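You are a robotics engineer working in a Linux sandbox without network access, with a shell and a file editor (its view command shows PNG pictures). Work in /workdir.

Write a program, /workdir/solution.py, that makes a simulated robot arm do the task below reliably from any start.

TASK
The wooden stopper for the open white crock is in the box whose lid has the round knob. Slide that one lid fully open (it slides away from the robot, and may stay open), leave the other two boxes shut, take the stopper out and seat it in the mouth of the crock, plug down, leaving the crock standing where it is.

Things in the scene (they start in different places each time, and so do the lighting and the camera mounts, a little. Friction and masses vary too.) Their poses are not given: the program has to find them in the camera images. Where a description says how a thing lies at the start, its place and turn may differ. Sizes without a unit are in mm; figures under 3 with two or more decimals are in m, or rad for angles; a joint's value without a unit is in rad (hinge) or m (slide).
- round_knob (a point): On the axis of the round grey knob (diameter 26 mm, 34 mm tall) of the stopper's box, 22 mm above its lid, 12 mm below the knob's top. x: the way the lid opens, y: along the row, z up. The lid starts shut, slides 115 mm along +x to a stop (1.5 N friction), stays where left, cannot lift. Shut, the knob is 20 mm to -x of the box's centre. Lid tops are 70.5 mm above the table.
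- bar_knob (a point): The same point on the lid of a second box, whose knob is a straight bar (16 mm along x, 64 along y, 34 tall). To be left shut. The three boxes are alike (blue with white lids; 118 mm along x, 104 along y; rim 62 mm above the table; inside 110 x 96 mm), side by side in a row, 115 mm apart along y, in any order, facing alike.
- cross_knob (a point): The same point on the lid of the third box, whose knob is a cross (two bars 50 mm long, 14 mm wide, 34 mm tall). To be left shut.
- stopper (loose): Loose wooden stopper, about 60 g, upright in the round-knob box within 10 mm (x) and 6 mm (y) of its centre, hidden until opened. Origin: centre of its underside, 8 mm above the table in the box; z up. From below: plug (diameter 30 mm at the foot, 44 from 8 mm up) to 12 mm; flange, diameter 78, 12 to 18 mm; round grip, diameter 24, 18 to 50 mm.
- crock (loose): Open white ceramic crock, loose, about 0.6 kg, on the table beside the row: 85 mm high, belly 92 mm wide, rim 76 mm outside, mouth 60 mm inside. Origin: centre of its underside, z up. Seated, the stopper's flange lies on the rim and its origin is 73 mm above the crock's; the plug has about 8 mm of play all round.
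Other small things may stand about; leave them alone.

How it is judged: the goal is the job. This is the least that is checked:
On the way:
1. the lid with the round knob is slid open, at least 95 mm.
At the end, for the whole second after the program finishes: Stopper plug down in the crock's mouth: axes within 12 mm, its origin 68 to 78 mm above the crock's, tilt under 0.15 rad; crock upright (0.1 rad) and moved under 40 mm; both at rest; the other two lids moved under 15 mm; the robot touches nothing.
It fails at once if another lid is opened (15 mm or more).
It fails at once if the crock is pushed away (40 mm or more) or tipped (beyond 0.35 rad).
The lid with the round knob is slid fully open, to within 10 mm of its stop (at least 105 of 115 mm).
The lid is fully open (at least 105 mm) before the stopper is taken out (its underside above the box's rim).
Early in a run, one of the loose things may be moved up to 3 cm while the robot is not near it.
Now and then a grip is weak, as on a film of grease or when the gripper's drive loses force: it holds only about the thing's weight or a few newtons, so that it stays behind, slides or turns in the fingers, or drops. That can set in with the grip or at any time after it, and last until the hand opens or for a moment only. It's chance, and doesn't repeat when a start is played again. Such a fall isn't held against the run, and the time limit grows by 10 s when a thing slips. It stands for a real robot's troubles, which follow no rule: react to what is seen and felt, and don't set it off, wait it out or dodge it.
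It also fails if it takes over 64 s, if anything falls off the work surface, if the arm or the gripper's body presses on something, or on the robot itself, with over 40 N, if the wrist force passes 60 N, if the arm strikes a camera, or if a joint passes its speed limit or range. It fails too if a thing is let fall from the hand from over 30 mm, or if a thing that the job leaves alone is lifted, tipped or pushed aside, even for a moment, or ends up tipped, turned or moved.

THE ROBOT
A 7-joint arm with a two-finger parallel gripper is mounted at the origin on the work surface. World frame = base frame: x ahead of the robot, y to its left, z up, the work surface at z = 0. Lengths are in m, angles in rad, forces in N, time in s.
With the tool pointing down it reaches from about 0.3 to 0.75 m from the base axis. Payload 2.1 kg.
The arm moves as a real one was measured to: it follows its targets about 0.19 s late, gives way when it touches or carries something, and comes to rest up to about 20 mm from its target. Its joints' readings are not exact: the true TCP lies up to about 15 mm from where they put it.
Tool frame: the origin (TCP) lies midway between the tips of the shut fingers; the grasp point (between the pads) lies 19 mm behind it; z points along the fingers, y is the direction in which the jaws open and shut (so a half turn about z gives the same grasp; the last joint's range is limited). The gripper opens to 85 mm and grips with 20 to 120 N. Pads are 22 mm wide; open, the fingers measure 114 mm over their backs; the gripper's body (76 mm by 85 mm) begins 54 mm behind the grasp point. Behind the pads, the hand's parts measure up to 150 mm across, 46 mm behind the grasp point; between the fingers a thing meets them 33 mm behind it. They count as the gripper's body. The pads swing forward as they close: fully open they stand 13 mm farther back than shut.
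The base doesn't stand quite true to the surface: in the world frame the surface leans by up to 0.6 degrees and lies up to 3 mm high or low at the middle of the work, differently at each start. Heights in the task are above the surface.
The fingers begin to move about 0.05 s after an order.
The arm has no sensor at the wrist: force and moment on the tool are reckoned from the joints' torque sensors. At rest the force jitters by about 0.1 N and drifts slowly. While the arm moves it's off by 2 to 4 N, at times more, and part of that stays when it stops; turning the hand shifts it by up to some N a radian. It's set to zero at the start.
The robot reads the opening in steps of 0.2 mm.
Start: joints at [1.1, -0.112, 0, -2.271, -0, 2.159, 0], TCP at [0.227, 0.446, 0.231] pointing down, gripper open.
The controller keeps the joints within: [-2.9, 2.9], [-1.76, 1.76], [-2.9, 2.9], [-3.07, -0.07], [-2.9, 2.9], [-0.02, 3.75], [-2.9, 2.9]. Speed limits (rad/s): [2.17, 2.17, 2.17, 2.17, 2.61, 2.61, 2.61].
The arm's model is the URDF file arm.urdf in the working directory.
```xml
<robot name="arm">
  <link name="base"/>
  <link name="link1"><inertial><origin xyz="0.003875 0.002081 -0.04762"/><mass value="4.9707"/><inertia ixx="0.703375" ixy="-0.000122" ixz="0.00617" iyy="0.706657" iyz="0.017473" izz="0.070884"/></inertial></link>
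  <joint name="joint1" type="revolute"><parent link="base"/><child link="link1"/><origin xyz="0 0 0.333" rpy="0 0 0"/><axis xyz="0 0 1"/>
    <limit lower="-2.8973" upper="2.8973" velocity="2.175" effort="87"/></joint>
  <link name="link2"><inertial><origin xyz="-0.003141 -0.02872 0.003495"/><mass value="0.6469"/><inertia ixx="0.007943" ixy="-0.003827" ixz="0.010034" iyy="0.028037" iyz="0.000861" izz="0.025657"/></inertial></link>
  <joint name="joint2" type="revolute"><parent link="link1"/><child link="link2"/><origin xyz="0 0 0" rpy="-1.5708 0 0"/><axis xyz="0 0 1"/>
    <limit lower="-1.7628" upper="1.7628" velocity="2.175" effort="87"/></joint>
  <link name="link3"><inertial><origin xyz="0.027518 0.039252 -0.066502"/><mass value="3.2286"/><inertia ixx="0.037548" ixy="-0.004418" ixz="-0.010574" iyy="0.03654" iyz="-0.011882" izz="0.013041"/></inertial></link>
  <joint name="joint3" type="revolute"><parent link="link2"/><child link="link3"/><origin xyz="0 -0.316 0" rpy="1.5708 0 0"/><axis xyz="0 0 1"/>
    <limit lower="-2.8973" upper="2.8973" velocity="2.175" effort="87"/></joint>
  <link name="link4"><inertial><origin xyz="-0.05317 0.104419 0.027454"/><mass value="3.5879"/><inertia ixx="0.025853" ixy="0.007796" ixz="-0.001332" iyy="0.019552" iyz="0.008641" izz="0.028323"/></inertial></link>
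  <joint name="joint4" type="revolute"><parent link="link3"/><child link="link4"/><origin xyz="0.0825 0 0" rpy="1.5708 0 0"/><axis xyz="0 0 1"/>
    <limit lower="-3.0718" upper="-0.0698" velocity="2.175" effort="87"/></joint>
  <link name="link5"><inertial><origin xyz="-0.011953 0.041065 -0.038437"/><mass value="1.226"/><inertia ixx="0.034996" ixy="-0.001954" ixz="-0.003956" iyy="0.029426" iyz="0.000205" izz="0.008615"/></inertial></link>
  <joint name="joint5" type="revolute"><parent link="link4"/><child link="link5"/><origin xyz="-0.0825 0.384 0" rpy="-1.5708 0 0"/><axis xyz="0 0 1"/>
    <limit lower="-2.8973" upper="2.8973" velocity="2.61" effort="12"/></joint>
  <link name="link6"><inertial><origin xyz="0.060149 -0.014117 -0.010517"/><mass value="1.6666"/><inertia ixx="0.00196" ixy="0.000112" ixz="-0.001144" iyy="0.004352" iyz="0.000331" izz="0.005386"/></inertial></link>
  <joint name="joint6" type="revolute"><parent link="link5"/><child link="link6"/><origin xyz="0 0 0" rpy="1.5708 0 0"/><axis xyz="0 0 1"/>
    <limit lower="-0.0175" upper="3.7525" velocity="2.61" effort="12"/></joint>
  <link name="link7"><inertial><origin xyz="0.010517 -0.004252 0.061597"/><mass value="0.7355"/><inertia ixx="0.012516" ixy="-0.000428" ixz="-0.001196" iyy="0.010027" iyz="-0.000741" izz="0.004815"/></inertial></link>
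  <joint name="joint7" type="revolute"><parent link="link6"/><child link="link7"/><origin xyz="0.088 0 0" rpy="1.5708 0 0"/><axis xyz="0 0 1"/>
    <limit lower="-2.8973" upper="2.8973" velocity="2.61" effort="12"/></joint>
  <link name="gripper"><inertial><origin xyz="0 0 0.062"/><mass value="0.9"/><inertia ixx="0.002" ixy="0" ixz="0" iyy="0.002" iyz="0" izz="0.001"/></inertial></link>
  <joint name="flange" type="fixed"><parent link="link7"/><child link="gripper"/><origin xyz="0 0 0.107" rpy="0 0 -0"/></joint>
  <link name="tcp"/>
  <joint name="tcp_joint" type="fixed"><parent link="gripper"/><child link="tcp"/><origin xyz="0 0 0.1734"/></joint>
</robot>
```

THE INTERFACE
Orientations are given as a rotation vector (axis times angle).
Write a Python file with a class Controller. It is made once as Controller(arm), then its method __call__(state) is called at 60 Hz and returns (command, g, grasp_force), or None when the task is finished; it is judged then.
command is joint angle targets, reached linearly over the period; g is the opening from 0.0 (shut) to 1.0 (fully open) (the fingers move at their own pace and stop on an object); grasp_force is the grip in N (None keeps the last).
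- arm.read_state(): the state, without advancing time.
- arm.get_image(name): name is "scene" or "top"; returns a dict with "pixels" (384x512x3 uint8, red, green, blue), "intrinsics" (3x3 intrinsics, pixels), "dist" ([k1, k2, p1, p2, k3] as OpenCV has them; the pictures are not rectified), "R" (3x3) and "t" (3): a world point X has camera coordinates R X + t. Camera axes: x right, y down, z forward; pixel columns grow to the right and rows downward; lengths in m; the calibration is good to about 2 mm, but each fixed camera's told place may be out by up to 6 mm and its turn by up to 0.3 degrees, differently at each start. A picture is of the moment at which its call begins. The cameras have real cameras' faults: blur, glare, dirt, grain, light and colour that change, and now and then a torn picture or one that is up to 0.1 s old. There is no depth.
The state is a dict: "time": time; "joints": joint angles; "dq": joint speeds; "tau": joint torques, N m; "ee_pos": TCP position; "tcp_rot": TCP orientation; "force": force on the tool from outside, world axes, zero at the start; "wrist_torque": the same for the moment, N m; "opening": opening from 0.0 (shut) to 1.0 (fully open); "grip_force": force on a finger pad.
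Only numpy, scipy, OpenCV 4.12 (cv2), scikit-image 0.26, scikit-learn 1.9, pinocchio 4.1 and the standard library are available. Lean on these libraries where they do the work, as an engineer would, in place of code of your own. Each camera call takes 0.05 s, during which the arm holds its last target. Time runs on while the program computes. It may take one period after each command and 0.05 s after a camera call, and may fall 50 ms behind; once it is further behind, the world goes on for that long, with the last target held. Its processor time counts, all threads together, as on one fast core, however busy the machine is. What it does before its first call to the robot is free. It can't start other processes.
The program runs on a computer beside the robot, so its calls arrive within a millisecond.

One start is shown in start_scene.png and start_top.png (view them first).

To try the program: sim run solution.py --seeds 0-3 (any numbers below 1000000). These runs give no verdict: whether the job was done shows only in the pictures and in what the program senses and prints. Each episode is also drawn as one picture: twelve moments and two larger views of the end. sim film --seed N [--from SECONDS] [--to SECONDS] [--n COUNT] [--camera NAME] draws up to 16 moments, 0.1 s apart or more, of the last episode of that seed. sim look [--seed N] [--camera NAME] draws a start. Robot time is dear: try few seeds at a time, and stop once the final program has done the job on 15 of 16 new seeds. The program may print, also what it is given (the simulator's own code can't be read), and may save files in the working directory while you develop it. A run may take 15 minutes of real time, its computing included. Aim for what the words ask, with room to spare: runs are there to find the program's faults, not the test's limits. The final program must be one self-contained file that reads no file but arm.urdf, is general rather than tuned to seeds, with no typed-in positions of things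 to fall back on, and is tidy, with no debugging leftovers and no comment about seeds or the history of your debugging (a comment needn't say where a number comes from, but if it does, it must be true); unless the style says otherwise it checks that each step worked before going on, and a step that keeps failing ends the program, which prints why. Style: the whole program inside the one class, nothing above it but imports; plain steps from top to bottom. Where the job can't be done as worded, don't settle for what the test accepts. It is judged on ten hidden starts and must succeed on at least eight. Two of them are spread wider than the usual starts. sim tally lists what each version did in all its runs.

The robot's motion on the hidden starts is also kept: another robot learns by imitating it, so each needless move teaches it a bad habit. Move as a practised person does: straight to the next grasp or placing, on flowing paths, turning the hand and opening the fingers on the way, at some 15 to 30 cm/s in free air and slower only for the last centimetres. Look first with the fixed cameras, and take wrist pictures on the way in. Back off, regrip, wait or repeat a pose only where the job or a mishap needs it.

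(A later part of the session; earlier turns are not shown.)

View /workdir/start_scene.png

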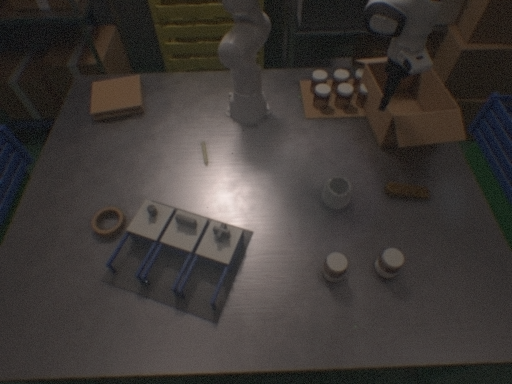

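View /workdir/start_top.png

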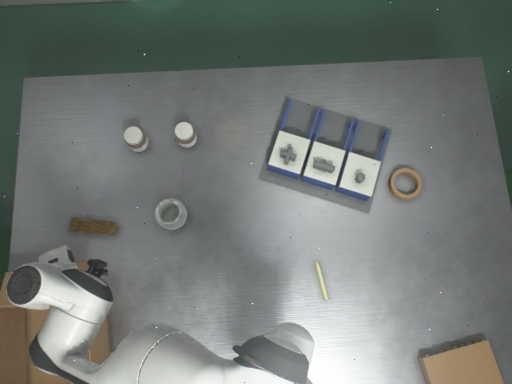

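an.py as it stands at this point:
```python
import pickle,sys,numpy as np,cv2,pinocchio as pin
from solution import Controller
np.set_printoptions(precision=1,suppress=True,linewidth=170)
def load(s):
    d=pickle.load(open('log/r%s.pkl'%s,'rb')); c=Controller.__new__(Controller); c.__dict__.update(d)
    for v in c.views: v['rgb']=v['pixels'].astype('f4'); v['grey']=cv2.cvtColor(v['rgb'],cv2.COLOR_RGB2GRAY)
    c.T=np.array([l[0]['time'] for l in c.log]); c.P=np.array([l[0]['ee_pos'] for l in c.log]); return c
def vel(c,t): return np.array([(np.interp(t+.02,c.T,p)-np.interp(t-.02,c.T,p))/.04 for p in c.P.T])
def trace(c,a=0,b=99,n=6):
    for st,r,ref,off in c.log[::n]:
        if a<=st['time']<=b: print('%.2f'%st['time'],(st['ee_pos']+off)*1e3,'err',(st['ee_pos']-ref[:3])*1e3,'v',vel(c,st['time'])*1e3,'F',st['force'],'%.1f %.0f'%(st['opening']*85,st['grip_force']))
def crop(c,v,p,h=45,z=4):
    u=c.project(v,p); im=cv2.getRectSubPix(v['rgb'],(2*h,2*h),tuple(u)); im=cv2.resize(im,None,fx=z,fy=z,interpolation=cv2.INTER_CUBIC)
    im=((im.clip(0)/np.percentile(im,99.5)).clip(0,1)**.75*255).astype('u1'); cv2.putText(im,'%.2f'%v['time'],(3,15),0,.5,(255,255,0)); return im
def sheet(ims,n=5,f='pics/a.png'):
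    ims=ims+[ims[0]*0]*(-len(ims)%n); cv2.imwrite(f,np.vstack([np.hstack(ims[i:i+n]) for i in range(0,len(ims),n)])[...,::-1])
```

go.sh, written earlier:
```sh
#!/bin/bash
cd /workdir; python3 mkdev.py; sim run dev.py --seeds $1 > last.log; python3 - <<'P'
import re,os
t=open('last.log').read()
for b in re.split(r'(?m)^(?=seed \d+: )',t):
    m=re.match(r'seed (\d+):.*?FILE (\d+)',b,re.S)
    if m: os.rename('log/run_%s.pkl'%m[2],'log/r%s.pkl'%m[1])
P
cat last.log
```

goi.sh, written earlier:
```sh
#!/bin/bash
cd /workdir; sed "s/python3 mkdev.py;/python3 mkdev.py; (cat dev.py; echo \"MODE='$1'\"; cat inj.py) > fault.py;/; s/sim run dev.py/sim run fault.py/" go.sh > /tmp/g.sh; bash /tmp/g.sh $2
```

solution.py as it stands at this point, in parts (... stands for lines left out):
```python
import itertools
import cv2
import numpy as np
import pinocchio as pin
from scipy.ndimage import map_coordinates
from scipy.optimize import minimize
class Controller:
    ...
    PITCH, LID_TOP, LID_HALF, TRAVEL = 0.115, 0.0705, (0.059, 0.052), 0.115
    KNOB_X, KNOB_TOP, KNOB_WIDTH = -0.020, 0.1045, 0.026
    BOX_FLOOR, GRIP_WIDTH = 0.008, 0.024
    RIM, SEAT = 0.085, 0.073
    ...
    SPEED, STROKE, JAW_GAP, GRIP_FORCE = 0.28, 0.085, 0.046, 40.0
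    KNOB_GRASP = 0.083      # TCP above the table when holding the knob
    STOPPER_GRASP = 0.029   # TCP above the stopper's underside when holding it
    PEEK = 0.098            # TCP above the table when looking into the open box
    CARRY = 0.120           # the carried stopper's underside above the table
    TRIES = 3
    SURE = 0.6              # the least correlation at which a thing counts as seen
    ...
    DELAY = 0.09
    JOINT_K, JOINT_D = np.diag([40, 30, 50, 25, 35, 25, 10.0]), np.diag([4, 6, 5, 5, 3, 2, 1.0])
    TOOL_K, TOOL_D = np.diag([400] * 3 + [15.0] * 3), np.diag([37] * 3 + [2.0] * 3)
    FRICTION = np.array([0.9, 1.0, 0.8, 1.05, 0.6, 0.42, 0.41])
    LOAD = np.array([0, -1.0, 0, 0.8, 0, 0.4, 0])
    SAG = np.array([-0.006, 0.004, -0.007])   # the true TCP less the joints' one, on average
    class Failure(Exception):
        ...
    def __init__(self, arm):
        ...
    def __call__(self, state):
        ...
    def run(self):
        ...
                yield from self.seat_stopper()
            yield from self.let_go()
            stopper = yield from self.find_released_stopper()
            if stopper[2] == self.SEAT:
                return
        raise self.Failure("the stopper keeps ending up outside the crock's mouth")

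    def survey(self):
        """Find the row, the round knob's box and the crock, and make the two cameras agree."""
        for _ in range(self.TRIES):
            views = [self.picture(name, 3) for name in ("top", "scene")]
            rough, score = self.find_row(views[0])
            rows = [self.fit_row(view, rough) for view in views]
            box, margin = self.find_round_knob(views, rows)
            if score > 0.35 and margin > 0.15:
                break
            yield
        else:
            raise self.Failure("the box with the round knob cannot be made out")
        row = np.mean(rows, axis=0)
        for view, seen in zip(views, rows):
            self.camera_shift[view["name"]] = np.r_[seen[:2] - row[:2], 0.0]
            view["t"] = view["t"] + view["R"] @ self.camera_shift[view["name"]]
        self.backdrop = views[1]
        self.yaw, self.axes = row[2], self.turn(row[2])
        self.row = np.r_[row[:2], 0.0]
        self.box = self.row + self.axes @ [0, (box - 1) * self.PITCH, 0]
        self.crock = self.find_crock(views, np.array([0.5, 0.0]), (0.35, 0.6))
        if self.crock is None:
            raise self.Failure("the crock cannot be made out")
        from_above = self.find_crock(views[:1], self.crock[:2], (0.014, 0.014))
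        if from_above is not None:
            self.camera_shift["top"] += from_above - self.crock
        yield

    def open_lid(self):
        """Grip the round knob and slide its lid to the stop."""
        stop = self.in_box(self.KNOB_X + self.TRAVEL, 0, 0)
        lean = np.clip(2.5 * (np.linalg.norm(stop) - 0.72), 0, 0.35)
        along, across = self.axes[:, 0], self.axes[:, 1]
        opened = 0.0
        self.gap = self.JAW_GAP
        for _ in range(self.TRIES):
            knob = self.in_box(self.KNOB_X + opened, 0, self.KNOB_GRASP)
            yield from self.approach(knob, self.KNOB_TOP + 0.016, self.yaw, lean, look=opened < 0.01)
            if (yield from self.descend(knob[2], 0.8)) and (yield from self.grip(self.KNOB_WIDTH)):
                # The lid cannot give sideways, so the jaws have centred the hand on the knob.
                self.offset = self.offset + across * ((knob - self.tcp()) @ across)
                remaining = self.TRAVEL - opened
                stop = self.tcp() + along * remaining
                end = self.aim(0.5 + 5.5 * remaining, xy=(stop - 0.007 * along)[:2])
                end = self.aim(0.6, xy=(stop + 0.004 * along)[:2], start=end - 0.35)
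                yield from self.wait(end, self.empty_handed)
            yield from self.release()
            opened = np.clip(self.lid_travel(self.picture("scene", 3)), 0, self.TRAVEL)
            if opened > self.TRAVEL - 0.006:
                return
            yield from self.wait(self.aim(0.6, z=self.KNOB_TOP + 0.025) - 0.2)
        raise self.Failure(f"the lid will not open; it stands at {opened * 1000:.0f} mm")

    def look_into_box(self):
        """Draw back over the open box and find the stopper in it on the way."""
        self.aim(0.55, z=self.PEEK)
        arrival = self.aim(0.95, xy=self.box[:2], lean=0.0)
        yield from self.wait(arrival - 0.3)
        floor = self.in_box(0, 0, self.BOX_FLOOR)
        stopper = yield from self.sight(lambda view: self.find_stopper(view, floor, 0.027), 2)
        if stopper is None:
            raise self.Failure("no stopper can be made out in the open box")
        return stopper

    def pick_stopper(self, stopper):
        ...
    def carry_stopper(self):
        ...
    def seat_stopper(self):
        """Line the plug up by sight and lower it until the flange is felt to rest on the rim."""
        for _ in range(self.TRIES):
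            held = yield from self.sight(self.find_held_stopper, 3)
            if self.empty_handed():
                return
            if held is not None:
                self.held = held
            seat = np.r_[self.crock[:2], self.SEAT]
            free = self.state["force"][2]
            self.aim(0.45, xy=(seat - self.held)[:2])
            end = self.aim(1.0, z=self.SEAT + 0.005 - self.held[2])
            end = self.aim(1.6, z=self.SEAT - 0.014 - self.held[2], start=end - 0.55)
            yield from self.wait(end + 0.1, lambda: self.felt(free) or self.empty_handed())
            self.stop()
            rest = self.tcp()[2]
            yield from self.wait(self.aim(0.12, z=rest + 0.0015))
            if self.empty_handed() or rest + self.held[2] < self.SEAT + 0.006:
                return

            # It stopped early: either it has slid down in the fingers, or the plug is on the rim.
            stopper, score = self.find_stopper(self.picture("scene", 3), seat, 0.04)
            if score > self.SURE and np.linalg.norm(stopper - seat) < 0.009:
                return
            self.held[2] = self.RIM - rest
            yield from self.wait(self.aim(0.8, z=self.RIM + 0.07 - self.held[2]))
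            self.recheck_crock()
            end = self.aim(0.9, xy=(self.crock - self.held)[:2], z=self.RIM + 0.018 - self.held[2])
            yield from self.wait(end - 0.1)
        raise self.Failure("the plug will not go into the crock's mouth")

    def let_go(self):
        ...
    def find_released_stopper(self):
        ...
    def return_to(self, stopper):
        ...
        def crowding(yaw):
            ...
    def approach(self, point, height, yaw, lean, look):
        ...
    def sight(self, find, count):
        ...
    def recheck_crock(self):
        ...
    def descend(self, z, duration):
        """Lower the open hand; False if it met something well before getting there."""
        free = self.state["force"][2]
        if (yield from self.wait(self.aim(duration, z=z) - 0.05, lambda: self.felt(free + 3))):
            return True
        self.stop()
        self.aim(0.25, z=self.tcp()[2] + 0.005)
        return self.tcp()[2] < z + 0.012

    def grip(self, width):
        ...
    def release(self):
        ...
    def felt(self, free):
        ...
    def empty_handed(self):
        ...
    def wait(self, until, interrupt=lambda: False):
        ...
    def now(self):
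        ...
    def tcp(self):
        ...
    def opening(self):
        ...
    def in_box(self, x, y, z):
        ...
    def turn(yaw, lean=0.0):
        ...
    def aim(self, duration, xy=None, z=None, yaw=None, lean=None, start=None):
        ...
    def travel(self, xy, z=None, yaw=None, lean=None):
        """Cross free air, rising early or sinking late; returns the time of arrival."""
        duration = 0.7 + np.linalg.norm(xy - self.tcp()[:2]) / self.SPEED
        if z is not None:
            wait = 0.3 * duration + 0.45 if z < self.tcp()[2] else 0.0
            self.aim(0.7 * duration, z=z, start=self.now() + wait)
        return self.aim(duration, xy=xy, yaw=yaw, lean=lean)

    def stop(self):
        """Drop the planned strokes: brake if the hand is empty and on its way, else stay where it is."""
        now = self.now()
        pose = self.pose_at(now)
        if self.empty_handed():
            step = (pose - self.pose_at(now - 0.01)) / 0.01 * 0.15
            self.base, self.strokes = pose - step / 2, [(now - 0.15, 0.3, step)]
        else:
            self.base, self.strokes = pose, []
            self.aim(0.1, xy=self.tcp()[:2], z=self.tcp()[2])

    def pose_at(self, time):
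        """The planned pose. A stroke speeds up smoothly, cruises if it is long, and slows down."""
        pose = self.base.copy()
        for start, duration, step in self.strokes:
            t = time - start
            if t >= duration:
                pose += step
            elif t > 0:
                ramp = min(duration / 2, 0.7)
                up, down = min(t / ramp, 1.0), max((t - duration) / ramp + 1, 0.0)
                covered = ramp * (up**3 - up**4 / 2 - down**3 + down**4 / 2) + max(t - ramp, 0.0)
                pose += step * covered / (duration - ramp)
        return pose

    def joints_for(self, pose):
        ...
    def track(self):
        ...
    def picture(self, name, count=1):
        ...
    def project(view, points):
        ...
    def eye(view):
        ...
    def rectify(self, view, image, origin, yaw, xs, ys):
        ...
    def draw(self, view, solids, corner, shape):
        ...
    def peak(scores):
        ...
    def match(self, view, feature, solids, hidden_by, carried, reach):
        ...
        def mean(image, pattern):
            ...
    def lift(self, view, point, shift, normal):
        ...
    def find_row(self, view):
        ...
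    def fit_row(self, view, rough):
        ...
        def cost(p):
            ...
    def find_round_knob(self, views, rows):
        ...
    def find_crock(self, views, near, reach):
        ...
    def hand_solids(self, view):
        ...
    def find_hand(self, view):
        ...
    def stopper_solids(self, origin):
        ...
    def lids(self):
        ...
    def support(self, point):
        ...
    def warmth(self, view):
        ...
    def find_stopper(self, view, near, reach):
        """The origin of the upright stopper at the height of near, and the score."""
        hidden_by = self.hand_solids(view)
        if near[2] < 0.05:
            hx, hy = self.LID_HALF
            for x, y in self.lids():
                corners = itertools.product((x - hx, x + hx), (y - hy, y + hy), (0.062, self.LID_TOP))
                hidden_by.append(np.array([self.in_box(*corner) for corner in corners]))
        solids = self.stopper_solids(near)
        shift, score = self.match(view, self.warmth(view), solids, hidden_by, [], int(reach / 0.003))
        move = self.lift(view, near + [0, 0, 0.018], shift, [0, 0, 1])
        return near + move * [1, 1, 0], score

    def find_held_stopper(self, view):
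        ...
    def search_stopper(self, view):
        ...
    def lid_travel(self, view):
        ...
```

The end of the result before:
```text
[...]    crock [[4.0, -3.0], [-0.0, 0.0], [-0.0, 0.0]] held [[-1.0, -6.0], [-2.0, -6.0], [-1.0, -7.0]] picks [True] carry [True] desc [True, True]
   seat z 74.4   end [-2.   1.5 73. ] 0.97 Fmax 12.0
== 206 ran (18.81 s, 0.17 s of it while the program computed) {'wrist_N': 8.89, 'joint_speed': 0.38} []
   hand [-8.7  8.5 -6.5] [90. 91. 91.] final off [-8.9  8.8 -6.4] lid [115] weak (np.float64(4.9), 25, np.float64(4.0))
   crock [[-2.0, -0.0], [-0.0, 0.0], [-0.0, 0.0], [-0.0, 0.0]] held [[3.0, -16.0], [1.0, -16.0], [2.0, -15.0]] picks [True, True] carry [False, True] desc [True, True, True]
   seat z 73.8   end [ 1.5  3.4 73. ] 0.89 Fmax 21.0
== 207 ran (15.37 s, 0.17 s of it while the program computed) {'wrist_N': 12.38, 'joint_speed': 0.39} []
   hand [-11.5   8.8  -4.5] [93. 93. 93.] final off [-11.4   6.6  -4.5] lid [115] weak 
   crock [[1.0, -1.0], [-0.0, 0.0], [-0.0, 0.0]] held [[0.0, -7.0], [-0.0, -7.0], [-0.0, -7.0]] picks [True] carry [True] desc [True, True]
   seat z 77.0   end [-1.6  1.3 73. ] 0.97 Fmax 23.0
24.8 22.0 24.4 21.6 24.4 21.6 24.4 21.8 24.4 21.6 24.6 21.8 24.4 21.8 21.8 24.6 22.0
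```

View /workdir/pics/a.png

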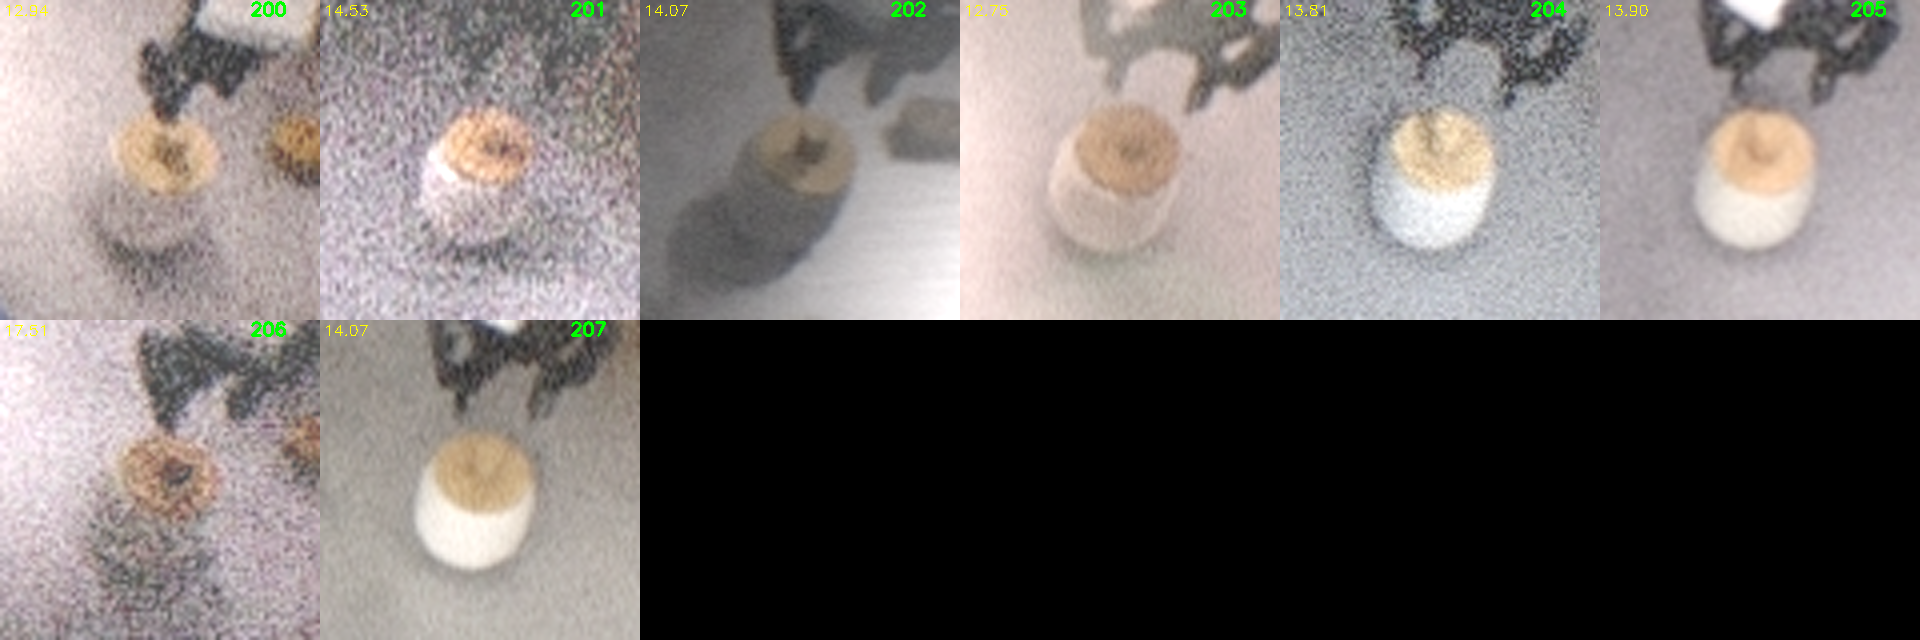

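```bash
cd /workdir; python3 - <<'E'
from an import *
c=load(201); trace(c,11.6,14.6,5)
img=np.full((900,1500,3),255,'u1')
for k,s in enumerate((201,203,206)):
    c=load(s); V=np.array([vel(c,t) for t in c.T]); y0=290+300*k
    F=np.array([np.linalg.norm(l[0]['force']) for l in c.log]); G=np.array([l[0]['opening'] for l in c.log])
    C=[]
    m=pin.buildModelFromUrdf('arm.urdf'); d=m.createData()
    for l in c.log: pin.framesForwardKinematics(m,d,l[1][0]); C.append(d.oMf[m.getFrameId('tcp')].translation.copy())
    cv=np.r_[0,np.linalg.norm(np.diff(C,axis=0),axis=1)/np.diff(c.T)]
    for y,col in((cv*800,(200,200,200)),(np.linalg.norm(V,axis=1)*800,(0,0,0)),(F*6,(0,0,255)),(G*100,(0,160,0)),(c.P[:,2]*800,(255,0,0))):
        cv2.polylines(img,[np.c_[c.T*85,y0-y].astype('i4')],False,col,1)
    cv2.line(img,(0,y0),(1500,y0),(0,0,0))
cv2.imwrite('pics/a.png',img)
E
```

View /workdir/pics/a.png

```text
11.68 [380.9 194.  149.2] err [-0.7 -0.9  1. ] v [-117.   250.1    0.4] F [ 3.  -0.9  0.1] 21.3 39
11.76 [371.3 213.5 149.2] err [-0.2 -2.4  1. ] v [-115.2  221.1    0.5] F [ 4.4 -1.3  1.5] 21.3 39
11.84 [361.3 232.6 149.4] err [-0.3 -3.7  1.2] v [-122.2  238.     3.5] F [ 1.9 -0.7 -0.3] 21.3 39
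11.93 [351.3 252.5 149.7] err [-1.2 -2.6  1.6] v [-115.6  232.     4.4] F [ 1.2 -0.7 -0.3] 21.3 39
12.01 [342.4 270.5 150. ] err [-2.4 -0.4  1.8] v [-95.1 194.8   0.8] F [1.3 1.1 0.9] 21.3 39
12.09 [335.7 284.3 149.8] err [-3.   1.   1.6] v [-63.8 134.6  -6.5] F [2.  0.7 1.8] 21.3 39
12.18 [331.7 292.9 148.8] err [-2.8  0.9  1. ] v [-30.5  73.1 -16.3] F [2.8 1.5 0.7] 21.3 39
12.36 [330.5 298.8 144.2] err [-0.3 -0.9 -0.1] v [  3.7   7.3 -28.9] F [2.9 0.4 1. ] 21.3 39
12.49 [331.1 299.4 140.5] err [ 0.5 -0.7  0.8] v [  5.5   5.5 -27.9] F [ 2.1 -1.1  1.8] 21.3 39
12.57 [331.5 299.8 138.1] err [ 0.8 -0.3  1.5] v [  2.6   6.6 -30.4] F [ 1.4 -0.2  1.4] 21.3 39
12.66 [331.1 300.7 135.3] err [0.8 0.1 1.4] v [-13.8  18.1 -37.7] F [ 0.8 -0.7  1.5] 21.3 39
12.74 [329.3 302.8 132. ] err [0.1 0.4 0.8] v [-26.4  31.8 -40.1] F [ 2.6 -0.2  0.3] 21.3 39
12.82 [327.2 305.6 128.7] err [-0.5  0.7  0.3] v [-20.5  30.2 -39.4] F [ 1.1 -1.1  0.7] 21.3 39
12.91 [326.1 307.4 125.3] err [-0.6  1.   0.1] v [ -4.9  10.8 -42.7] F [ 2.8 -1.   1.2] 21.3 39
12.99 [326.1 307.5 121.5] err [-0.4  0.8  0. ] v [ -0.7  -1.6 -48.8] F [3.4 0.5 1.9] 21.3 39
13.07 [325.9 307.4 117.3] err [-0.6  0.6  0. ] v [ -3.   -2.6 -49.7] F [ 1.9 -0.2  2.4] 21.3 39
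13.16 [325.7 307.2 113.4] err [-0.8  0.5  0.1] v [ -1.2  -1.1 -44.5] F [ 2.3 -1.1  0.3] 21.3 39
13.24 [325.7 307.2 110. ] err [-0.7  0.5  0.4] v [  4.5   2.6 -34.6] F [ 2.1 -1.1  0.7] 21.3 39
13.32 [326.5 307.5 107.7] err [0.1 0.8 3.4] v [ 10.3   4.4 -17.3] F [ 1.1 -2.7  7.5] 21.3 40
13.41 [327.3 308.  107.7] err [0.9 1.3 3.3] v [5.9 5.2 7.5] F [1.3 0.4 5.1] 21.3 40
13.64 [327.2 307.9 107.5] err [ 0.7  0.4 -1.7] v [0.3 0.1 0.5] F [ 1.7 -1.7  7.2] 21.3 40
13.72 [327.1 307.8 107.2] err [ 0.5  0.3 -1.8] v [ -1.1  -1.  -11.9] F [ 2.2 -0.8  3.2] 29.6 0
13.81 [327.2 307.9 106.8] err [ 0.  -0.  -0.9] v [ 5.4  4.8 13.1] F [ 1.1 -0.3  1.3] 42.0 0
13.89 [328.1 308.7 109.1] err [ 0.9  0.8 -0.7] v [15.7 13.9 41.9] F [ 2.  -0.4  0.1] 46.1 0
13.97 [329.1 309.6 114. ] err [ 1.9  1.7 -1.3] v [ 5.1  4.6 77.6] F [ 2.  -0.2 -0.3] 46.1 0
14.06 [329.  309.5 122.1] err [ 1.8  1.6 -2.2] v [ -5.6  -5.  114.4] F [ 2.3  1.1 -0.4] 46.1 0
14.14 [328.5 309.1 132.6] err [ 1.3  1.1 -2.6] v [ -4.3  -3.9 134.5] F [ 1.6 -1.2 -0.3] 46.1 0
14.22 [328.3 308.9 143.6] err [ 1.1  1.  -2. ] v [ -0.6  -0.6 122.2] F [ 2.4 -0.6  0.7] 46.1 0
14.31 [328.3 308.8 152.3] err [ 1.1  0.9 -0.7] v [-2.2 -2.  77.6] F [ 2.5 -0.2  0.6] 46.1 0
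14.44 [327.8 308.4 158.6] err [0.6 0.5 0.8] v [-2.8 -2.5 15.2] F [ 1.9 -0.4  0.6] 46.1 0
```

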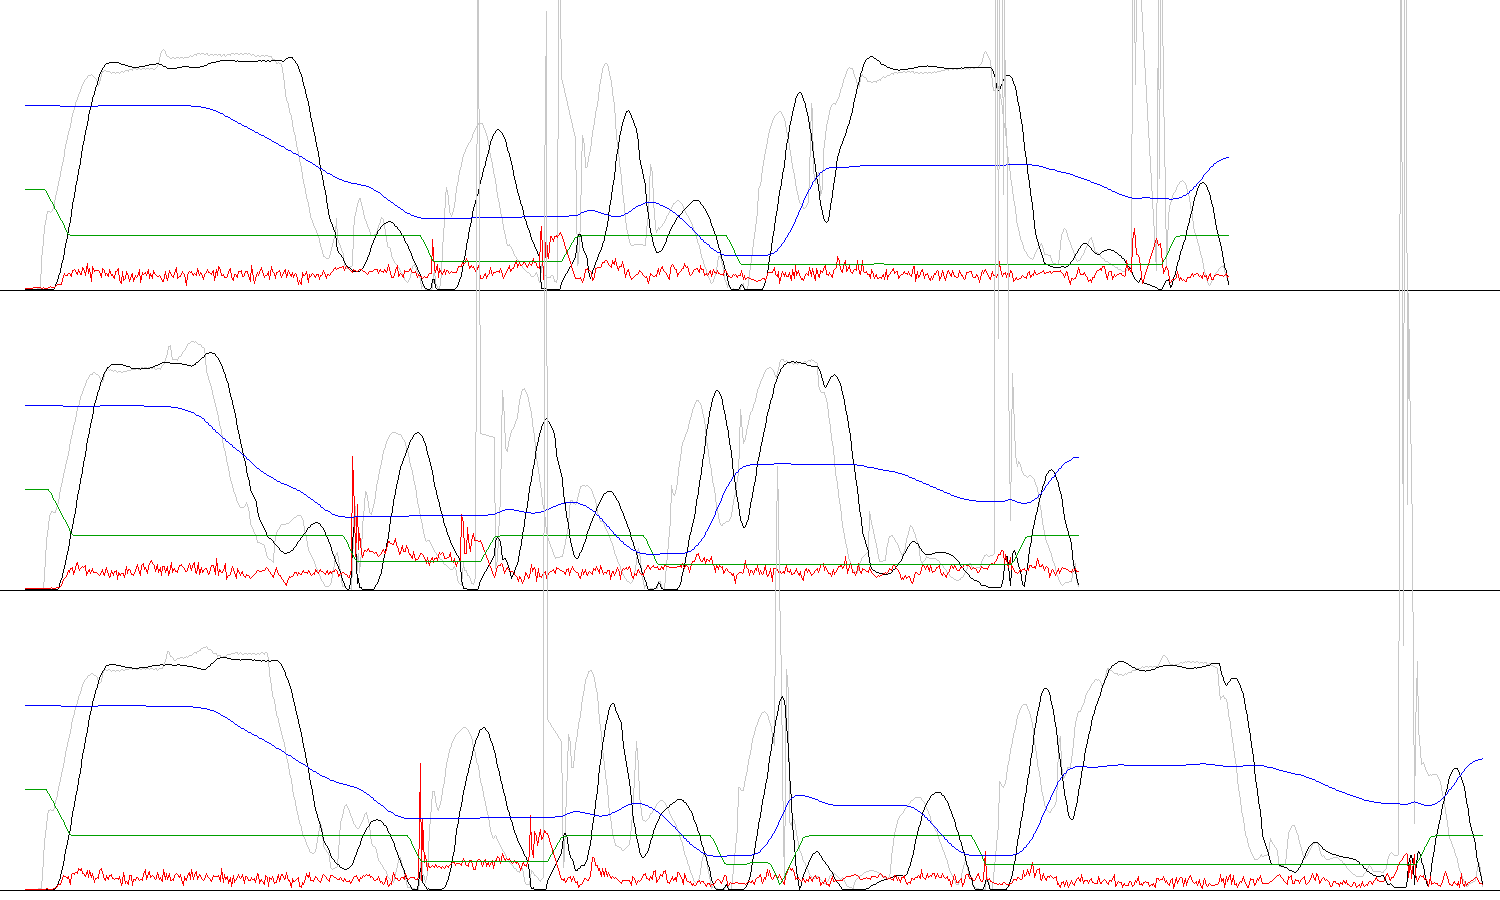

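```bash
cd /workdir; python3 - <<'E'
s=open('solution.py').read()
def rep(a,b):
    global s
    assert a in s,a
    s=s.replace(a,b)
rep('''                yield from self.wait(end, self.empty_handed)
            yield from self.release()
            opened = np.clip(self.lid_travel(self.picture("scene", 3)), 0, self.TRAVEL)
''','''                yield from self.wait(end - 0.08, self.empty_handed)
            opened = np.clip(self.lid_travel(self.picture("scene", 3)), 0, self.TRAVEL)
            yield from self.release()
''')
rep('''            self.stop()
            rest = self.tcp()[2]
            yield from self.wait(self.aim(0.12, z=rest + 0.0015))
            if self.empty_handed() or rest + self.held[2] < self.SEAT + 0.006:
''','''            rest = self.tcp()[2]
            yield from self.wait(self.stop(rise=0.001) - 0.1)
            if self.empty_handed() or rest + self.held[2] < self.SEAT + 0.009:
''')
rep("np.linalg.norm(stopper - seat) < 0.009","np.linalg.norm(stopper - seat) < 0.011")
rep('''        self.stop()
        self.aim(0.25, z=self.tcp()[2] + 0.005)
''','''        self.stop(rise=0.005)
''')
a=s.index("    def stop(self):"); b=s.index("    def pose_at(")
s=s[:a]+'''    def stop(self, rise=0.0):
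        """Drop the planned strokes: brake if the fingers have lost their hold, else stay (or rise a
        little from) where the hand is. Returns when that is done."""
        now = self.now()
        pose = self.pose_at(now)
        if self.empty_handed():
            step = (pose - self.pose_at(now - 0.01)) / 0.01 * 0.15
            self.base, self.strokes = pose - step / 2, [(now - 0.15, 0.3, step)]
            return now + 0.15
        self.base, self.strokes = pose, []
        return self.aim(0.3, xy=self.tcp()[:2], z=self.tcp()[2] + rise)

'''+s[b:]
rep("        h = 0.03\n","        h = 0.05\n")
rep('''        self.aim(0.55, z=self.PEEK)
        arrival = self.aim(0.95, xy=self.box[:2], lean=0.0)
''','''        self.aim(0.65, z=self.PEEK)
        arrival = self.aim(1.0, xy=self.box[:2], lean=0.0)
''')
a=s.index("    def survey(self):"); b=s.index("    def open_lid(")
s=s[:a]+'''    def survey(self):
        """Find the round knob's box and the crock, and make the two cameras agree."""
        for _ in range(self.TRIES):
            views = [self.picture(name, 3) for name in ("top", "scene")]
            rough, score = self.find_row(views[0])
            rows = [self.fit_row(view, rough) for view in views]
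            box, margin = self.find_round_knob(views, rows)
            row = np.mean(rows, axis=0)
            for view, seen in zip(views, rows):
                shift = np.r_[seen[:2] - row[:2], 0.0]
                view["t"] = view["t"] + view["R"] @ shift
                self.camera_shift[view["name"]] += shift
            self.crock = self.find_crock(views, np.array([0.5, 0.0]), (0.35, 0.6))
            if score < 0.35 or margin < 0.15:
                missing = "the box with the round knob"
            elif self.crock is None:
                missing = "the crock"
            else:
                break
            self.camera_shift = {name: np.zeros(3) for name in self.camera_shift}
            yield
        else:
            raise self.Failure(f"{missing} cannot be made out")
        self.backdrop = views[1]
        self.yaw, self.axes = row[2], self.turn(row[2])
        self.row = np.r_[row[:2], 0.0]
        self.box = self.row + self.axes @ [0, (box - 1) * self.PITCH, 0]

        # From here on the top camera only serves to follow the crock.
        from_above = self.find_crock(views[:1], self.crock[:2], (0.014, 0.014))
        if from_above is not None:
            self.camera_shift["top"] += from_above - self.crock
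        yield

'''+s[b:]
open('solution.py','w').write(s)
E
cat solution.py | sed -n 1,345p; awk 'length>110' solution.py
```

```text
import itertools

import cv2
import numpy as np
import pinocchio as pin
from scipy.ndimage import map_coordinates
from scipy.optimize import minimize


class Controller:
    """Slides the round-knob lid open and seats the stopper from that box in the crock.

    The job is the generator run(), which is resumed once per control period. The hand's path is
    a sum of overlapping smooth strokes, so a correction seen on the way blends into the motion.
    A pose is (x, y, z, yaw, lean) of the TCP; lean tips the fingers outward about the jaw axis.
    """

    # The things (m).
    PITCH, LID_TOP, LID_HALF, TRAVEL = 0.115, 0.0705, (0.059, 0.052), 0.115
    KNOB_X, KNOB_TOP, KNOB_WIDTH = -0.020, 0.1045, 0.026
    BOX_FLOOR, GRIP_WIDTH = 0.008, 0.024
    RIM, SEAT = 0.085, 0.073

    # The motion (m, s, N).
    SPEED, STROKE, JAW_GAP, GRIP_FORCE = 0.28, 0.085, 0.046, 40.0
    KNOB_GRASP = 0.083      # TCP above the table when holding the knob
    STOPPER_GRASP = 0.029   # TCP above the stopper's underside when holding it
    PEEK = 0.098            # TCP above the table when looking into the open box
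    CARRY = 0.120           # the carried stopper's underside above the table
    TRIES = 3
    SURE = 0.6              # the least correlation at which a thing counts as seen

    # The arm's response: delay, joint and Cartesian impedance, joint friction, steady load.
    DELAY = 0.09
    JOINT_K, JOINT_D = np.diag([40, 30, 50, 25, 35, 25, 10.0]), np.diag([4, 6, 5, 5, 3, 2, 1.0])
    TOOL_K, TOOL_D = np.diag([400] * 3 + [15.0] * 3), np.diag([37] * 3 + [2.0] * 3)
    FRICTION = np.array([0.9, 1.0, 0.8, 1.05, 0.6, 0.42, 0.41])
    LOAD = np.array([0, -1.0, 0, 0.8, 0, 0.4, 0])
    SAG = np.array([-0.006, 0.004, -0.007])   # the true TCP less the joints' one, on average

    class Failure(Exception):
        """A step that could not be done; the text says why."""

    def __init__(self, arm):
        self.arm = arm
        self.model = pin.buildModelFromUrdf("arm.urdf")
        self.data = self.model.createData()
        self.tcp_frame = self.model.getFrameId("tcp")
        self.flange_frame = self.model.getFrameId("gripper")
        self.state = arm.read_state()
        self.q = np.array(self.state["joints"])
        heading = pin.exp3(np.array(self.state["tcp_rot"]))[:, 0]
        self.base = np.r_[self.state["ee_pos"], np.arctan2(heading[1], heading[0]), 0.0]
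        self.strokes = []
        self.load = self.LOAD.copy()
        self.touching = False
        self.gap = self.STROKE
        self.offset = self.SAG.copy()
        self.camera_shift = {"top": np.zeros(3), "scene": np.zeros(3)}
        self.job = self.run()

    def __call__(self, state):
        self.state = state
        try:
            next(self.job)
        except StopIteration:
            return None
        except self.Failure as reason:
            print(f"Stopped: {reason}")
            return None
        return self.track(), self.gap / self.STROKE, self.GRIP_FORCE

    # ------------------------------------------------------------------ the job

    def run(self):
        yield from self.survey()
        yield from self.open_lid()
        stopper = yield from self.look_into_box()
        for attempt in range(self.TRIES + 1):
            if attempt:
                yield from self.return_to(stopper)
            if (yield from self.pick_stopper(stopper)) and (yield from self.carry_stopper()):
                yield from self.seat_stopper()
            yield from self.let_go()
            stopper = yield from self.find_released_stopper()
            if stopper[2] == self.SEAT:
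                return
        raise self.Failure("the stopper keeps ending up outside the crock's mouth")

    def survey(self):
        """Find the round knob's box and the crock, and make the two cameras agree."""
        for _ in range(self.TRIES):
            views = [self.picture(name, 3) for name in ("top", "scene")]
            rough, score = self.find_row(views[0])
            rows = [self.fit_row(view, rough) for view in views]
            box, margin = self.find_round_knob(views, rows)
            row = np.mean(rows, axis=0)
            for view, seen in zip(views, rows):
                shift = np.r_[seen[:2] - row[:2], 0.0]
                view["t"] = view["t"] + view["R"] @ shift
                self.camera_shift[view["name"]] += shift
            self.crock = self.find_crock(views, np.array([0.5, 0.0]), (0.35, 0.6))
            if score < 0.35 or margin < 0.15:
                missing = "the box with the round knob"
            elif self.crock is None:
                missing = "the crock"
            else:
                break
            self.camera_shift = {name: np.zeros(3) for name in self.camera_shift}
            yield
        else:
            raise self.Failure(f"{missing} cannot be made out")
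        self.backdrop = views[1]
        self.yaw, self.axes = row[2], self.turn(row[2])
        self.row = np.r_[row[:2], 0.0]
        self.box = self.row + self.axes @ [0, (box - 1) * self.PITCH, 0]

        # From here on the top camera only serves to follow the crock.
        from_above = self.find_crock(views[:1], self.crock[:2], (0.014, 0.014))
        if from_above is not None:
            self.camera_shift["top"] += from_above - self.crock
        yield

    def open_lid(self):
        """Grip the round knob and slide its lid to the stop."""
        stop = self.in_box(self.KNOB_X + self.TRAVEL, 0, 0)
        lean = np.clip(2.5 * (np.linalg.norm(stop) - 0.72), 0, 0.35)
        along, across = self.axes[:, 0], self.axes[:, 1]
        opened = 0.0
        self.gap = self.JAW_GAP
        for _ in range(self.TRIES):
            knob = self.in_box(self.KNOB_X + opened, 0, self.KNOB_GRASP)
            yield from self.approach(knob, self.KNOB_TOP + 0.016, self.yaw, lean, look=opened < 0.01)
            if (yield from self.descend(knob[2], 0.8)) and (yield from self.grip(self.KNOB_WIDTH)):
                # The lid cannot give sideways, so the jaws have centred the hand on the knob.
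                self.offset = self.offset + across * ((knob - self.tcp()) @ across)
                remaining = self.TRAVEL - opened
                stop = self.tcp() + along * remaining
                end = self.aim(0.5 + 5.5 * remaining, xy=(stop - 0.007 * along)[:2])
                end = self.aim(0.6, xy=(stop + 0.004 * along)[:2], start=end - 0.35)
                yield from self.wait(end - 0.08, self.empty_handed)
            opened = np.clip(self.lid_travel(self.picture("scene", 3)), 0, self.TRAVEL)
            yield from self.release()
            if opened > self.TRAVEL - 0.006:
                return
            yield from self.wait(self.aim(0.6, z=self.KNOB_TOP + 0.025) - 0.2)
        raise self.Failure(f"the lid will not open; it stands at {opened * 1000:.0f} mm")

    def look_into_box(self):
        """Draw back over the open box and find the stopper in it on the way."""
        self.aim(0.65, z=self.PEEK)
        arrival = self.aim(1.0, xy=self.box[:2], lean=0.0)
        yield from self.wait(arrival - 0.3)
        floor = self.in_box(0, 0, self.BOX_FLOOR)
        stopper = yield from self.sight(lambda view: self.find_stopper(view, floor, 0.027), 2)
        if stopper is None:
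            raise self.Failure("no stopper can be made out in the open box")
        return stopper

    def pick_stopper(self, stopper):
        """Come down on the stopper and take it by its grip."""
        target = stopper
        if stopper[2] == self.BOX_FLOOR:
            x, y, _ = self.axes.T @ (stopper - self.box)
            target = self.in_box(x, np.clip(y, -0.005, 0.005), 0)   # the fingers' backs clear the walls
        self.aim(0.45, xy=target[:2])
        if not (yield from self.descend(stopper[2] + self.STOPPER_GRASP, 0.95)):
            return False
        if not (yield from self.grip(self.GRIP_WIDTH)):
            return False
        jaws = pin.exp3(np.array(self.state["tcp_rot"]))[:, 1]
        self.held = stopper - self.tcp()
        self.held -= jaws * (self.held @ jaws)
        return True

    def carry_stopper(self):
        """Lift the stopper clear and take it to the crock; False if it is lost on the way."""
        self.touching = False
        if self.support(self.tcp()) == self.BOX_FLOOR:
            self.aim(0.6, xy=(self.box - self.held)[:2], start=self.now() + 0.1)
        lifted = self.aim(1.0, z=self.CARRY - self.held[2])
        self.recheck_crock()
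        if not (yield from self.wait(lifted - 0.4, self.empty_handed)):
            return False
        self.held[1] -= self.offset[1]   # the sideways offset does not carry over across the table
        arrival = self.travel((self.crock - self.held)[:2])
        if not (yield from self.wait(arrival - 0.75, self.empty_handed)):
            return False
        self.recheck_crock()
        self.aim(0.6, xy=(self.crock - self.held)[:2])
        self.aim(0.9, z=self.RIM + 0.018 - self.held[2], start=arrival - 0.4)
        return (yield from self.wait(arrival - 0.15, self.empty_handed))

    def seat_stopper(self):
        """Line the plug up by sight and lower it until the flange is felt to rest on the rim."""
        for _ in range(self.TRIES):
            held = yield from self.sight(self.find_held_stopper, 3)
            if self.empty_handed():
                return
            if held is not None:
                self.held = held
            seat = np.r_[self.crock[:2], self.SEAT]
            free = self.state["force"][2]
            self.aim(0.45, xy=(seat - self.held)[:2])
            end = self.aim(1.0, z=self.SEAT + 0.005 - self.held[2])
            end = self.aim(1.6, z=self.SEAT - 0.014 - self.held[2], start=end - 0.55)
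            yield from self.wait(end + 0.1, lambda: self.felt(free) or self.empty_handed())
            rest = self.tcp()[2]
            yield from self.wait(self.stop(rise=0.001) - 0.1)
            if self.empty_handed() or rest + self.held[2] < self.SEAT + 0.009:
                return

            # It stopped early: either it has slid down in the fingers, or the plug is on the rim.
            stopper, score = self.find_stopper(self.picture("scene", 3), seat, 0.04)
            if score > self.SURE and np.linalg.norm(stopper - seat) < 0.011:
                return
            self.held[2] = self.RIM - rest
            yield from self.wait(self.aim(0.8, z=self.RIM + 0.07 - self.held[2]))
            self.recheck_crock()
            end = self.aim(0.9, xy=(self.crock - self.held)[:2], z=self.RIM + 0.018 - self.held[2])
            yield from self.wait(end - 0.1)
        raise self.Failure("the plug will not go into the crock's mouth")

    def let_go(self):
        """Open the fingers and rise clear of the stopper, wherever it is."""
        yield from self.release()
        here = self.tcp()
        clear = self.PEEK if self.support(here) == self.BOX_FLOOR else self.SEAT + 0.085
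        yield from self.wait(self.aim(0.75, z=max(clear, here[2])) - 0.1)

    def find_released_stopper(self):
        """The origin of the stopper that has left the hand, once it stands still."""
        last = np.full(3, np.inf)
        for _ in range(6 * self.TRIES):
            stopper, score = self.search_stopper(self.picture("scene"))
            if score > self.SURE and np.linalg.norm(stopper - last) < 0.003:
                return stopper
            last = stopper
            yield from self.wait(self.now() + 0.1)
        raise self.Failure("the stopper has left the hand and is not standing upright in view")

    def return_to(self, stopper):
        """Bring the hand back above a stopper that was lost, turned so that it clears what is near."""
        if stopper[2] == self.BOX_FLOOR:
            yield from self.wait(self.travel(stopper[:2], self.PEEK, self.yaw) - 0.3)
            return

        def crowding(yaw):
            spots = [stopper + self.turn(yaw) @ [x, y, 0] for x in (-0.025, 0.025)
                     for y in (-0.08, -0.06, -0.04, 0.04, 0.06, 0.08)]
            return sum(self.support(spot) > stopper[2] + 0.02 for spot in spots) + 0.1 * abs(yaw - self.yaw)

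        yaw = min(self.yaw + np.radians(np.arange(-90, 91, 15)), key=crowding)
        height = max(stopper[2] + 0.07, self.KNOB_TOP + 0.016)
        yield from self.approach(stopper, height, yaw, 0.0, look=np.linalg.norm(stopper - self.box) > 0.16)

    # ------------------------------------------------------------------ small actions

    def approach(self, point, height, yaw, lean, look):
        """Go above a point. With look, correct on the way in for where the scene camera sees the
        hand; that needs what lies behind the hand to be as it was at the start."""
        yield from self.wait(self.travel(point[:2], height, yaw, lean) - 0.15)
        offset = (yield from self.sight(self.find_hand, 3)) if look else None
        if offset is not None:
            self.offset = offset
            self.aim(0.45, xy=point[:2])

    def sight(self, find, count):
        """The median of so many good findings in fresh scene pictures, or None."""
        found = []
        for _ in range(count + 3 * self.TRIES):
            place, score = find(self.picture("scene"))
            if score > self.SURE:
                found.append(place)
            if len(found) >= count and np.linalg.norm(found[-1] - found[-2]) < 0.005:
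                return np.median(found[-3:], axis=0)
            yield from self.wait(self.now() + 0.04)
        return None

    def recheck_crock(self):
        """Follow the crock if it has been moved."""
        for name in ("scene", "top"):
            crock = self.find_crock([self.picture(name)], self.crock[:2], (0.04, 0.04))
            if crock is not None:
                if np.linalg.norm(crock - self.crock) > 0.003:
                    self.crock = crock
                return

    def descend(self, z, duration):
        """Lower the open hand; False if it met something well before getting there."""
        free = self.state["force"][2]
        if (yield from self.wait(self.aim(duration, z=z) - 0.05, lambda: self.felt(free + 3))):
            return True
        self.stop(rise=0.005)
        return self.tcp()[2] < z + 0.012

    def grip(self, width):
        """Shut the fingers; True if they stopped on something of this width."""
        self.gap = 0.0
        yield from self.wait(self.now() + 0.15)
        self.touching = True
        yield from self.wait(self.now() + 0.5, lambda: self.state["grip_force"] > 10 or self.empty_handed())
        yield from self.wait(self.now() + 0.08)
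        return abs(self.opening() - width) < 0.006

    def release(self):
        """Take the pressure off and open the fingers."""
        self.stop()
        self.gap, self.touching = self.JAW_GAP, False
        yield from self.wait(self.now() + 0.04)

    def felt(self, free):
        """Whether something pushes the hand up, given the upward force read in free air."""
        return self.state["force"][2] > free + 4.5

    def empty_handed(self):
        return self.opening() < 0.015

    def wait(self, until, interrupt=lambda: False):
        """Let the motion run until a time; False if the interrupt came first."""
        while self.now() < until:
            yield
            if interrupt():
                return False
        return True

    # ------------------------------------------------------------------ motion

    def now(self):
        return self.state["time"]

    def tcp(self):
        return self.state["ee_pos"] + self.offset

    def opening(self):
        return self.state["opening"] * self.STROKE

    def in_box(self, x, y, z):
        return self.box + self.axes @ [x, y, z]

    @staticmethod
    def turn(yaw, lean=0.0):
        return pin.rpy.rpyToMatrix(0.0, -float(lean), float(yaw))

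    def aim(self, duration, xy=None, z=None, yaw=None, lean=None, start=None):
        shift, score = self.match(view, self.warmth(view), self.stopper_solids(near), [], self.hand_solids(view), 11)
```

```bash
cd /workdir; python3 - <<'E'
s=open('solution.py').read()
def rep(a,b):
    global s
    assert a in s,a
    s=s.replace(a,b)
rep('''    class Failure(Exception):
        """A step that could not be done; the text says why."""

''','')
s=s.replace("self.Failure","RuntimeError")
rep("import itertools\n","import itertools\nfrom collections import deque\n")
rep('''        self.touching = False
        self.gap = self.STROKE
        self.offset = self.SAG.copy()
''','''        self.touching = False
        self.upward = deque([0.0, 0.0], maxlen=20)   # the latest readings of the upward force
        self.gap = self.STROKE
        self.offset = self.SAG.copy()                # the true TCP less the joints' one, as last found
''')
rep('''        self.state = state
        try:''','''        self.state = state
        self.upward.append(state["force"][2])
        try:''')
s=s.replace('free = self.state["force"][2]','free = np.median(self.upward)')
rep('''return self.state["force"][2] > free + 4.5''','''return min(self.upward[-1], self.upward[-2]) > free + 4''')
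rep('''        shift, score = self.match(view, self.warmth(view), self.stopper_solids(near), [], self.hand_solids(view), 11)
''','''        solids = self.stopper_solids(near)
        shift, score = self.match(view, self.warmth(view), solids, [], self.hand_solids(view), 11)
''')
rep('''            for view, seen in zip(views, rows):
                shift = np.r_[seen[:2] - row[:2], 0.0]
                view["t"] = view["t"] + view["R"] @ shift
                self.camera_shift[view["name"]] += shift
''','''            shifts = [np.r_[seen[:2] - row[:2], 0.0] for seen in rows]
            for view, shift in zip(views, shifts):
                view["t"] = view["t"] + view["R"] @ shift
''')
rep('''            self.camera_shift = {name: np.zeros(3) for name in self.camera_shift}
''','')
rep('''        self.backdrop = views[1]
''','''        self.camera_shift = {"top": shifts[0], "scene": shifts[1]}
        self.backdrop = views[1]
''')
open('solution.py','w').write(s)
E
python3 - <<'E'
from an import *
# free-air force noise against the contact thresholds
for s in list(range(200,208)):
    c=load(s); F=np.array([l[0]['force'][2] for l in c.log]); t0=[e[4] for e in c.ev if e[0]=='find_held_stopper'][-1]
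    i=np.searchsorted(c.T,t0); free=np.median(F[i-20:i]); z=c.P[:,2]+c.offset[2]+c.held[2]; j=i+np.argmax(z[i:]<.081)
    print(s,(np.minimum(F[i:j],F[i-1:j-1])-free).max().round(1),end=' | ')
E
./go.sh 208-209 >/dev/null; python3 sm.py; ./goi.sh aim 203 | grep -v "find_hand\|find_crock"
```

```text
200 1.3 | 201 1.5 | 202 2.2 | 203 1.9 | 204 1.8 | 205 1.7 | 206 2.2 | 207 2.1 | == 208 ran (13.46 s, 0.17 s of it while the program computed) {'wrist_N': 9.74, 'joint_speed': 0.32} []
   hand [-5.1 -0.4 -8.3] [82. 84. 83.] final off [-6.9  3.  -8.3] lid [116] weak 
   crock [[2.0, -3.0], None, [-0.0, 0.0], [0.0, -0.0]] held [[3.0, -1.0], [3.0, -2.0], [3.0, -2.0]] picks [True] carry [True] desc [True, True]
   seat z 75.0   end [-0.7  2.4 73. ] 0.92 Fmax 15.0
== 209 ran (16.58 s, 0.18 s of it while the program computed) {'wrist_N': 10.52, 'joint_speed': 0.39} []
   hand [-8.   4.7 -6. ] [84. 81. 85.] final off [-8.   4.4 -6. ] lid [115] weak (np.float64(5.2), 301, np.float64(23.0))
   crock [[6.0, -4.0], [0.0, 0.0], [0.0, 0.0]] held [[-5.0, -5.0], [-4.0, -5.0], [-5.0, -5.0]] picks [True] carry [True] desc [True, True]
   seat z 64.9   end [-0.3  0.4 73. ] 0.96 Fmax 18.0
seed 203: ran (20.37 s, 0.17 s of it while the program computed)
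  peaks (forces smoothed over 0.04 s; joint_speed as a share of its limit): {'wrist_N': 11.22, 'joint_speed': 0.34}
  printed:
    0.30 find_round_knob 2 0.794
    0.49 survey None tcp [220.7, 449.5, 223.2] F [-0.1 -0.1 -0.3] gap 85.0
    3.94 descend True tcp [421.2, -42.6, 84.2] F [-0.7  3.5 -0.3] gap 46.1
    4.19 grip True tcp [422.5, -39.6, 83.2] F [ 1.1  9.2 -1.7] gap 24.4
    5.47 lid_travel 0.056
    7.47 descend True tcp [473.5, -61.0, 84.5] F [-1.8  1.1 -1.1] gap 46.1
    7.78 grip True tcp [473.6, -60.7, 83.3] F [-1.5  2.2 -0.2] gap 24.4
    8.93 lid_travel 0.117
    8.97 open_lid None tcp [530.5, -79.8, 84.2] F [-6.1  1.5  0.9] gap 24.4
    9.82 look_into_box [430.1, -46.2, 8.0] tcp [446.3, -51.5, 99.8] F [-0.6  1.1 -0.9] gap 46.1
    10.72 descend True tcp [429.4, -46.8, 37.5] F [-0.9  1.6 -0.9] gap 46.1
    11.04 grip True tcp [429.7, -46.4, 36.5] F [-2.5  2.2 -0.7] gap 21.8
    11.04 pick_stopper True tcp [429.7, -46.4, 36.5] F [-2.5  2.2 -0.7] gap 21.8
    13.36 carry_stopper True tcp [546.2, 256.5, 146.2] F [-1.3  4.3 -1.5] gap 21.8
    13.41 find_held_stopper [6.4, -7.6, -28.5] 0.809
    13.51 find_held_stopper [6.7, -8.0, -28.5] 0.833
    13.61 find_held_stopper [7.0, -8.9, -28.5] 0.835
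    16.51 find_held_stopper [13.2, -7.3, -27.5] 0.768
    16.61 find_held_stopper [11.5, -7.1, -27.5] 0.806
    16.71 find_held_stopper [12.5, -7.3, -27.5] 0.802
    18.16 seat_stopper None tcp [539.7, 261.0, 101.7] F [-2.3  3.5  3.4] gap 21.8
    18.91 search_stopper [543.8, 254.8, 73.0] 0.947
    19.07 search_stopper [543.9, 254.5, 73.0] 0.944
    19.07 find_released_stopper [543.9, 254.5, 73.0] tcp [539.9, 261.2, 158.9] F [-1.3  2.4 -2.1] gap 46.1
    FILE 1799223172849377347
seed 203 drawn, picture: /workdir/pics/film_67_203.png
1 run
```

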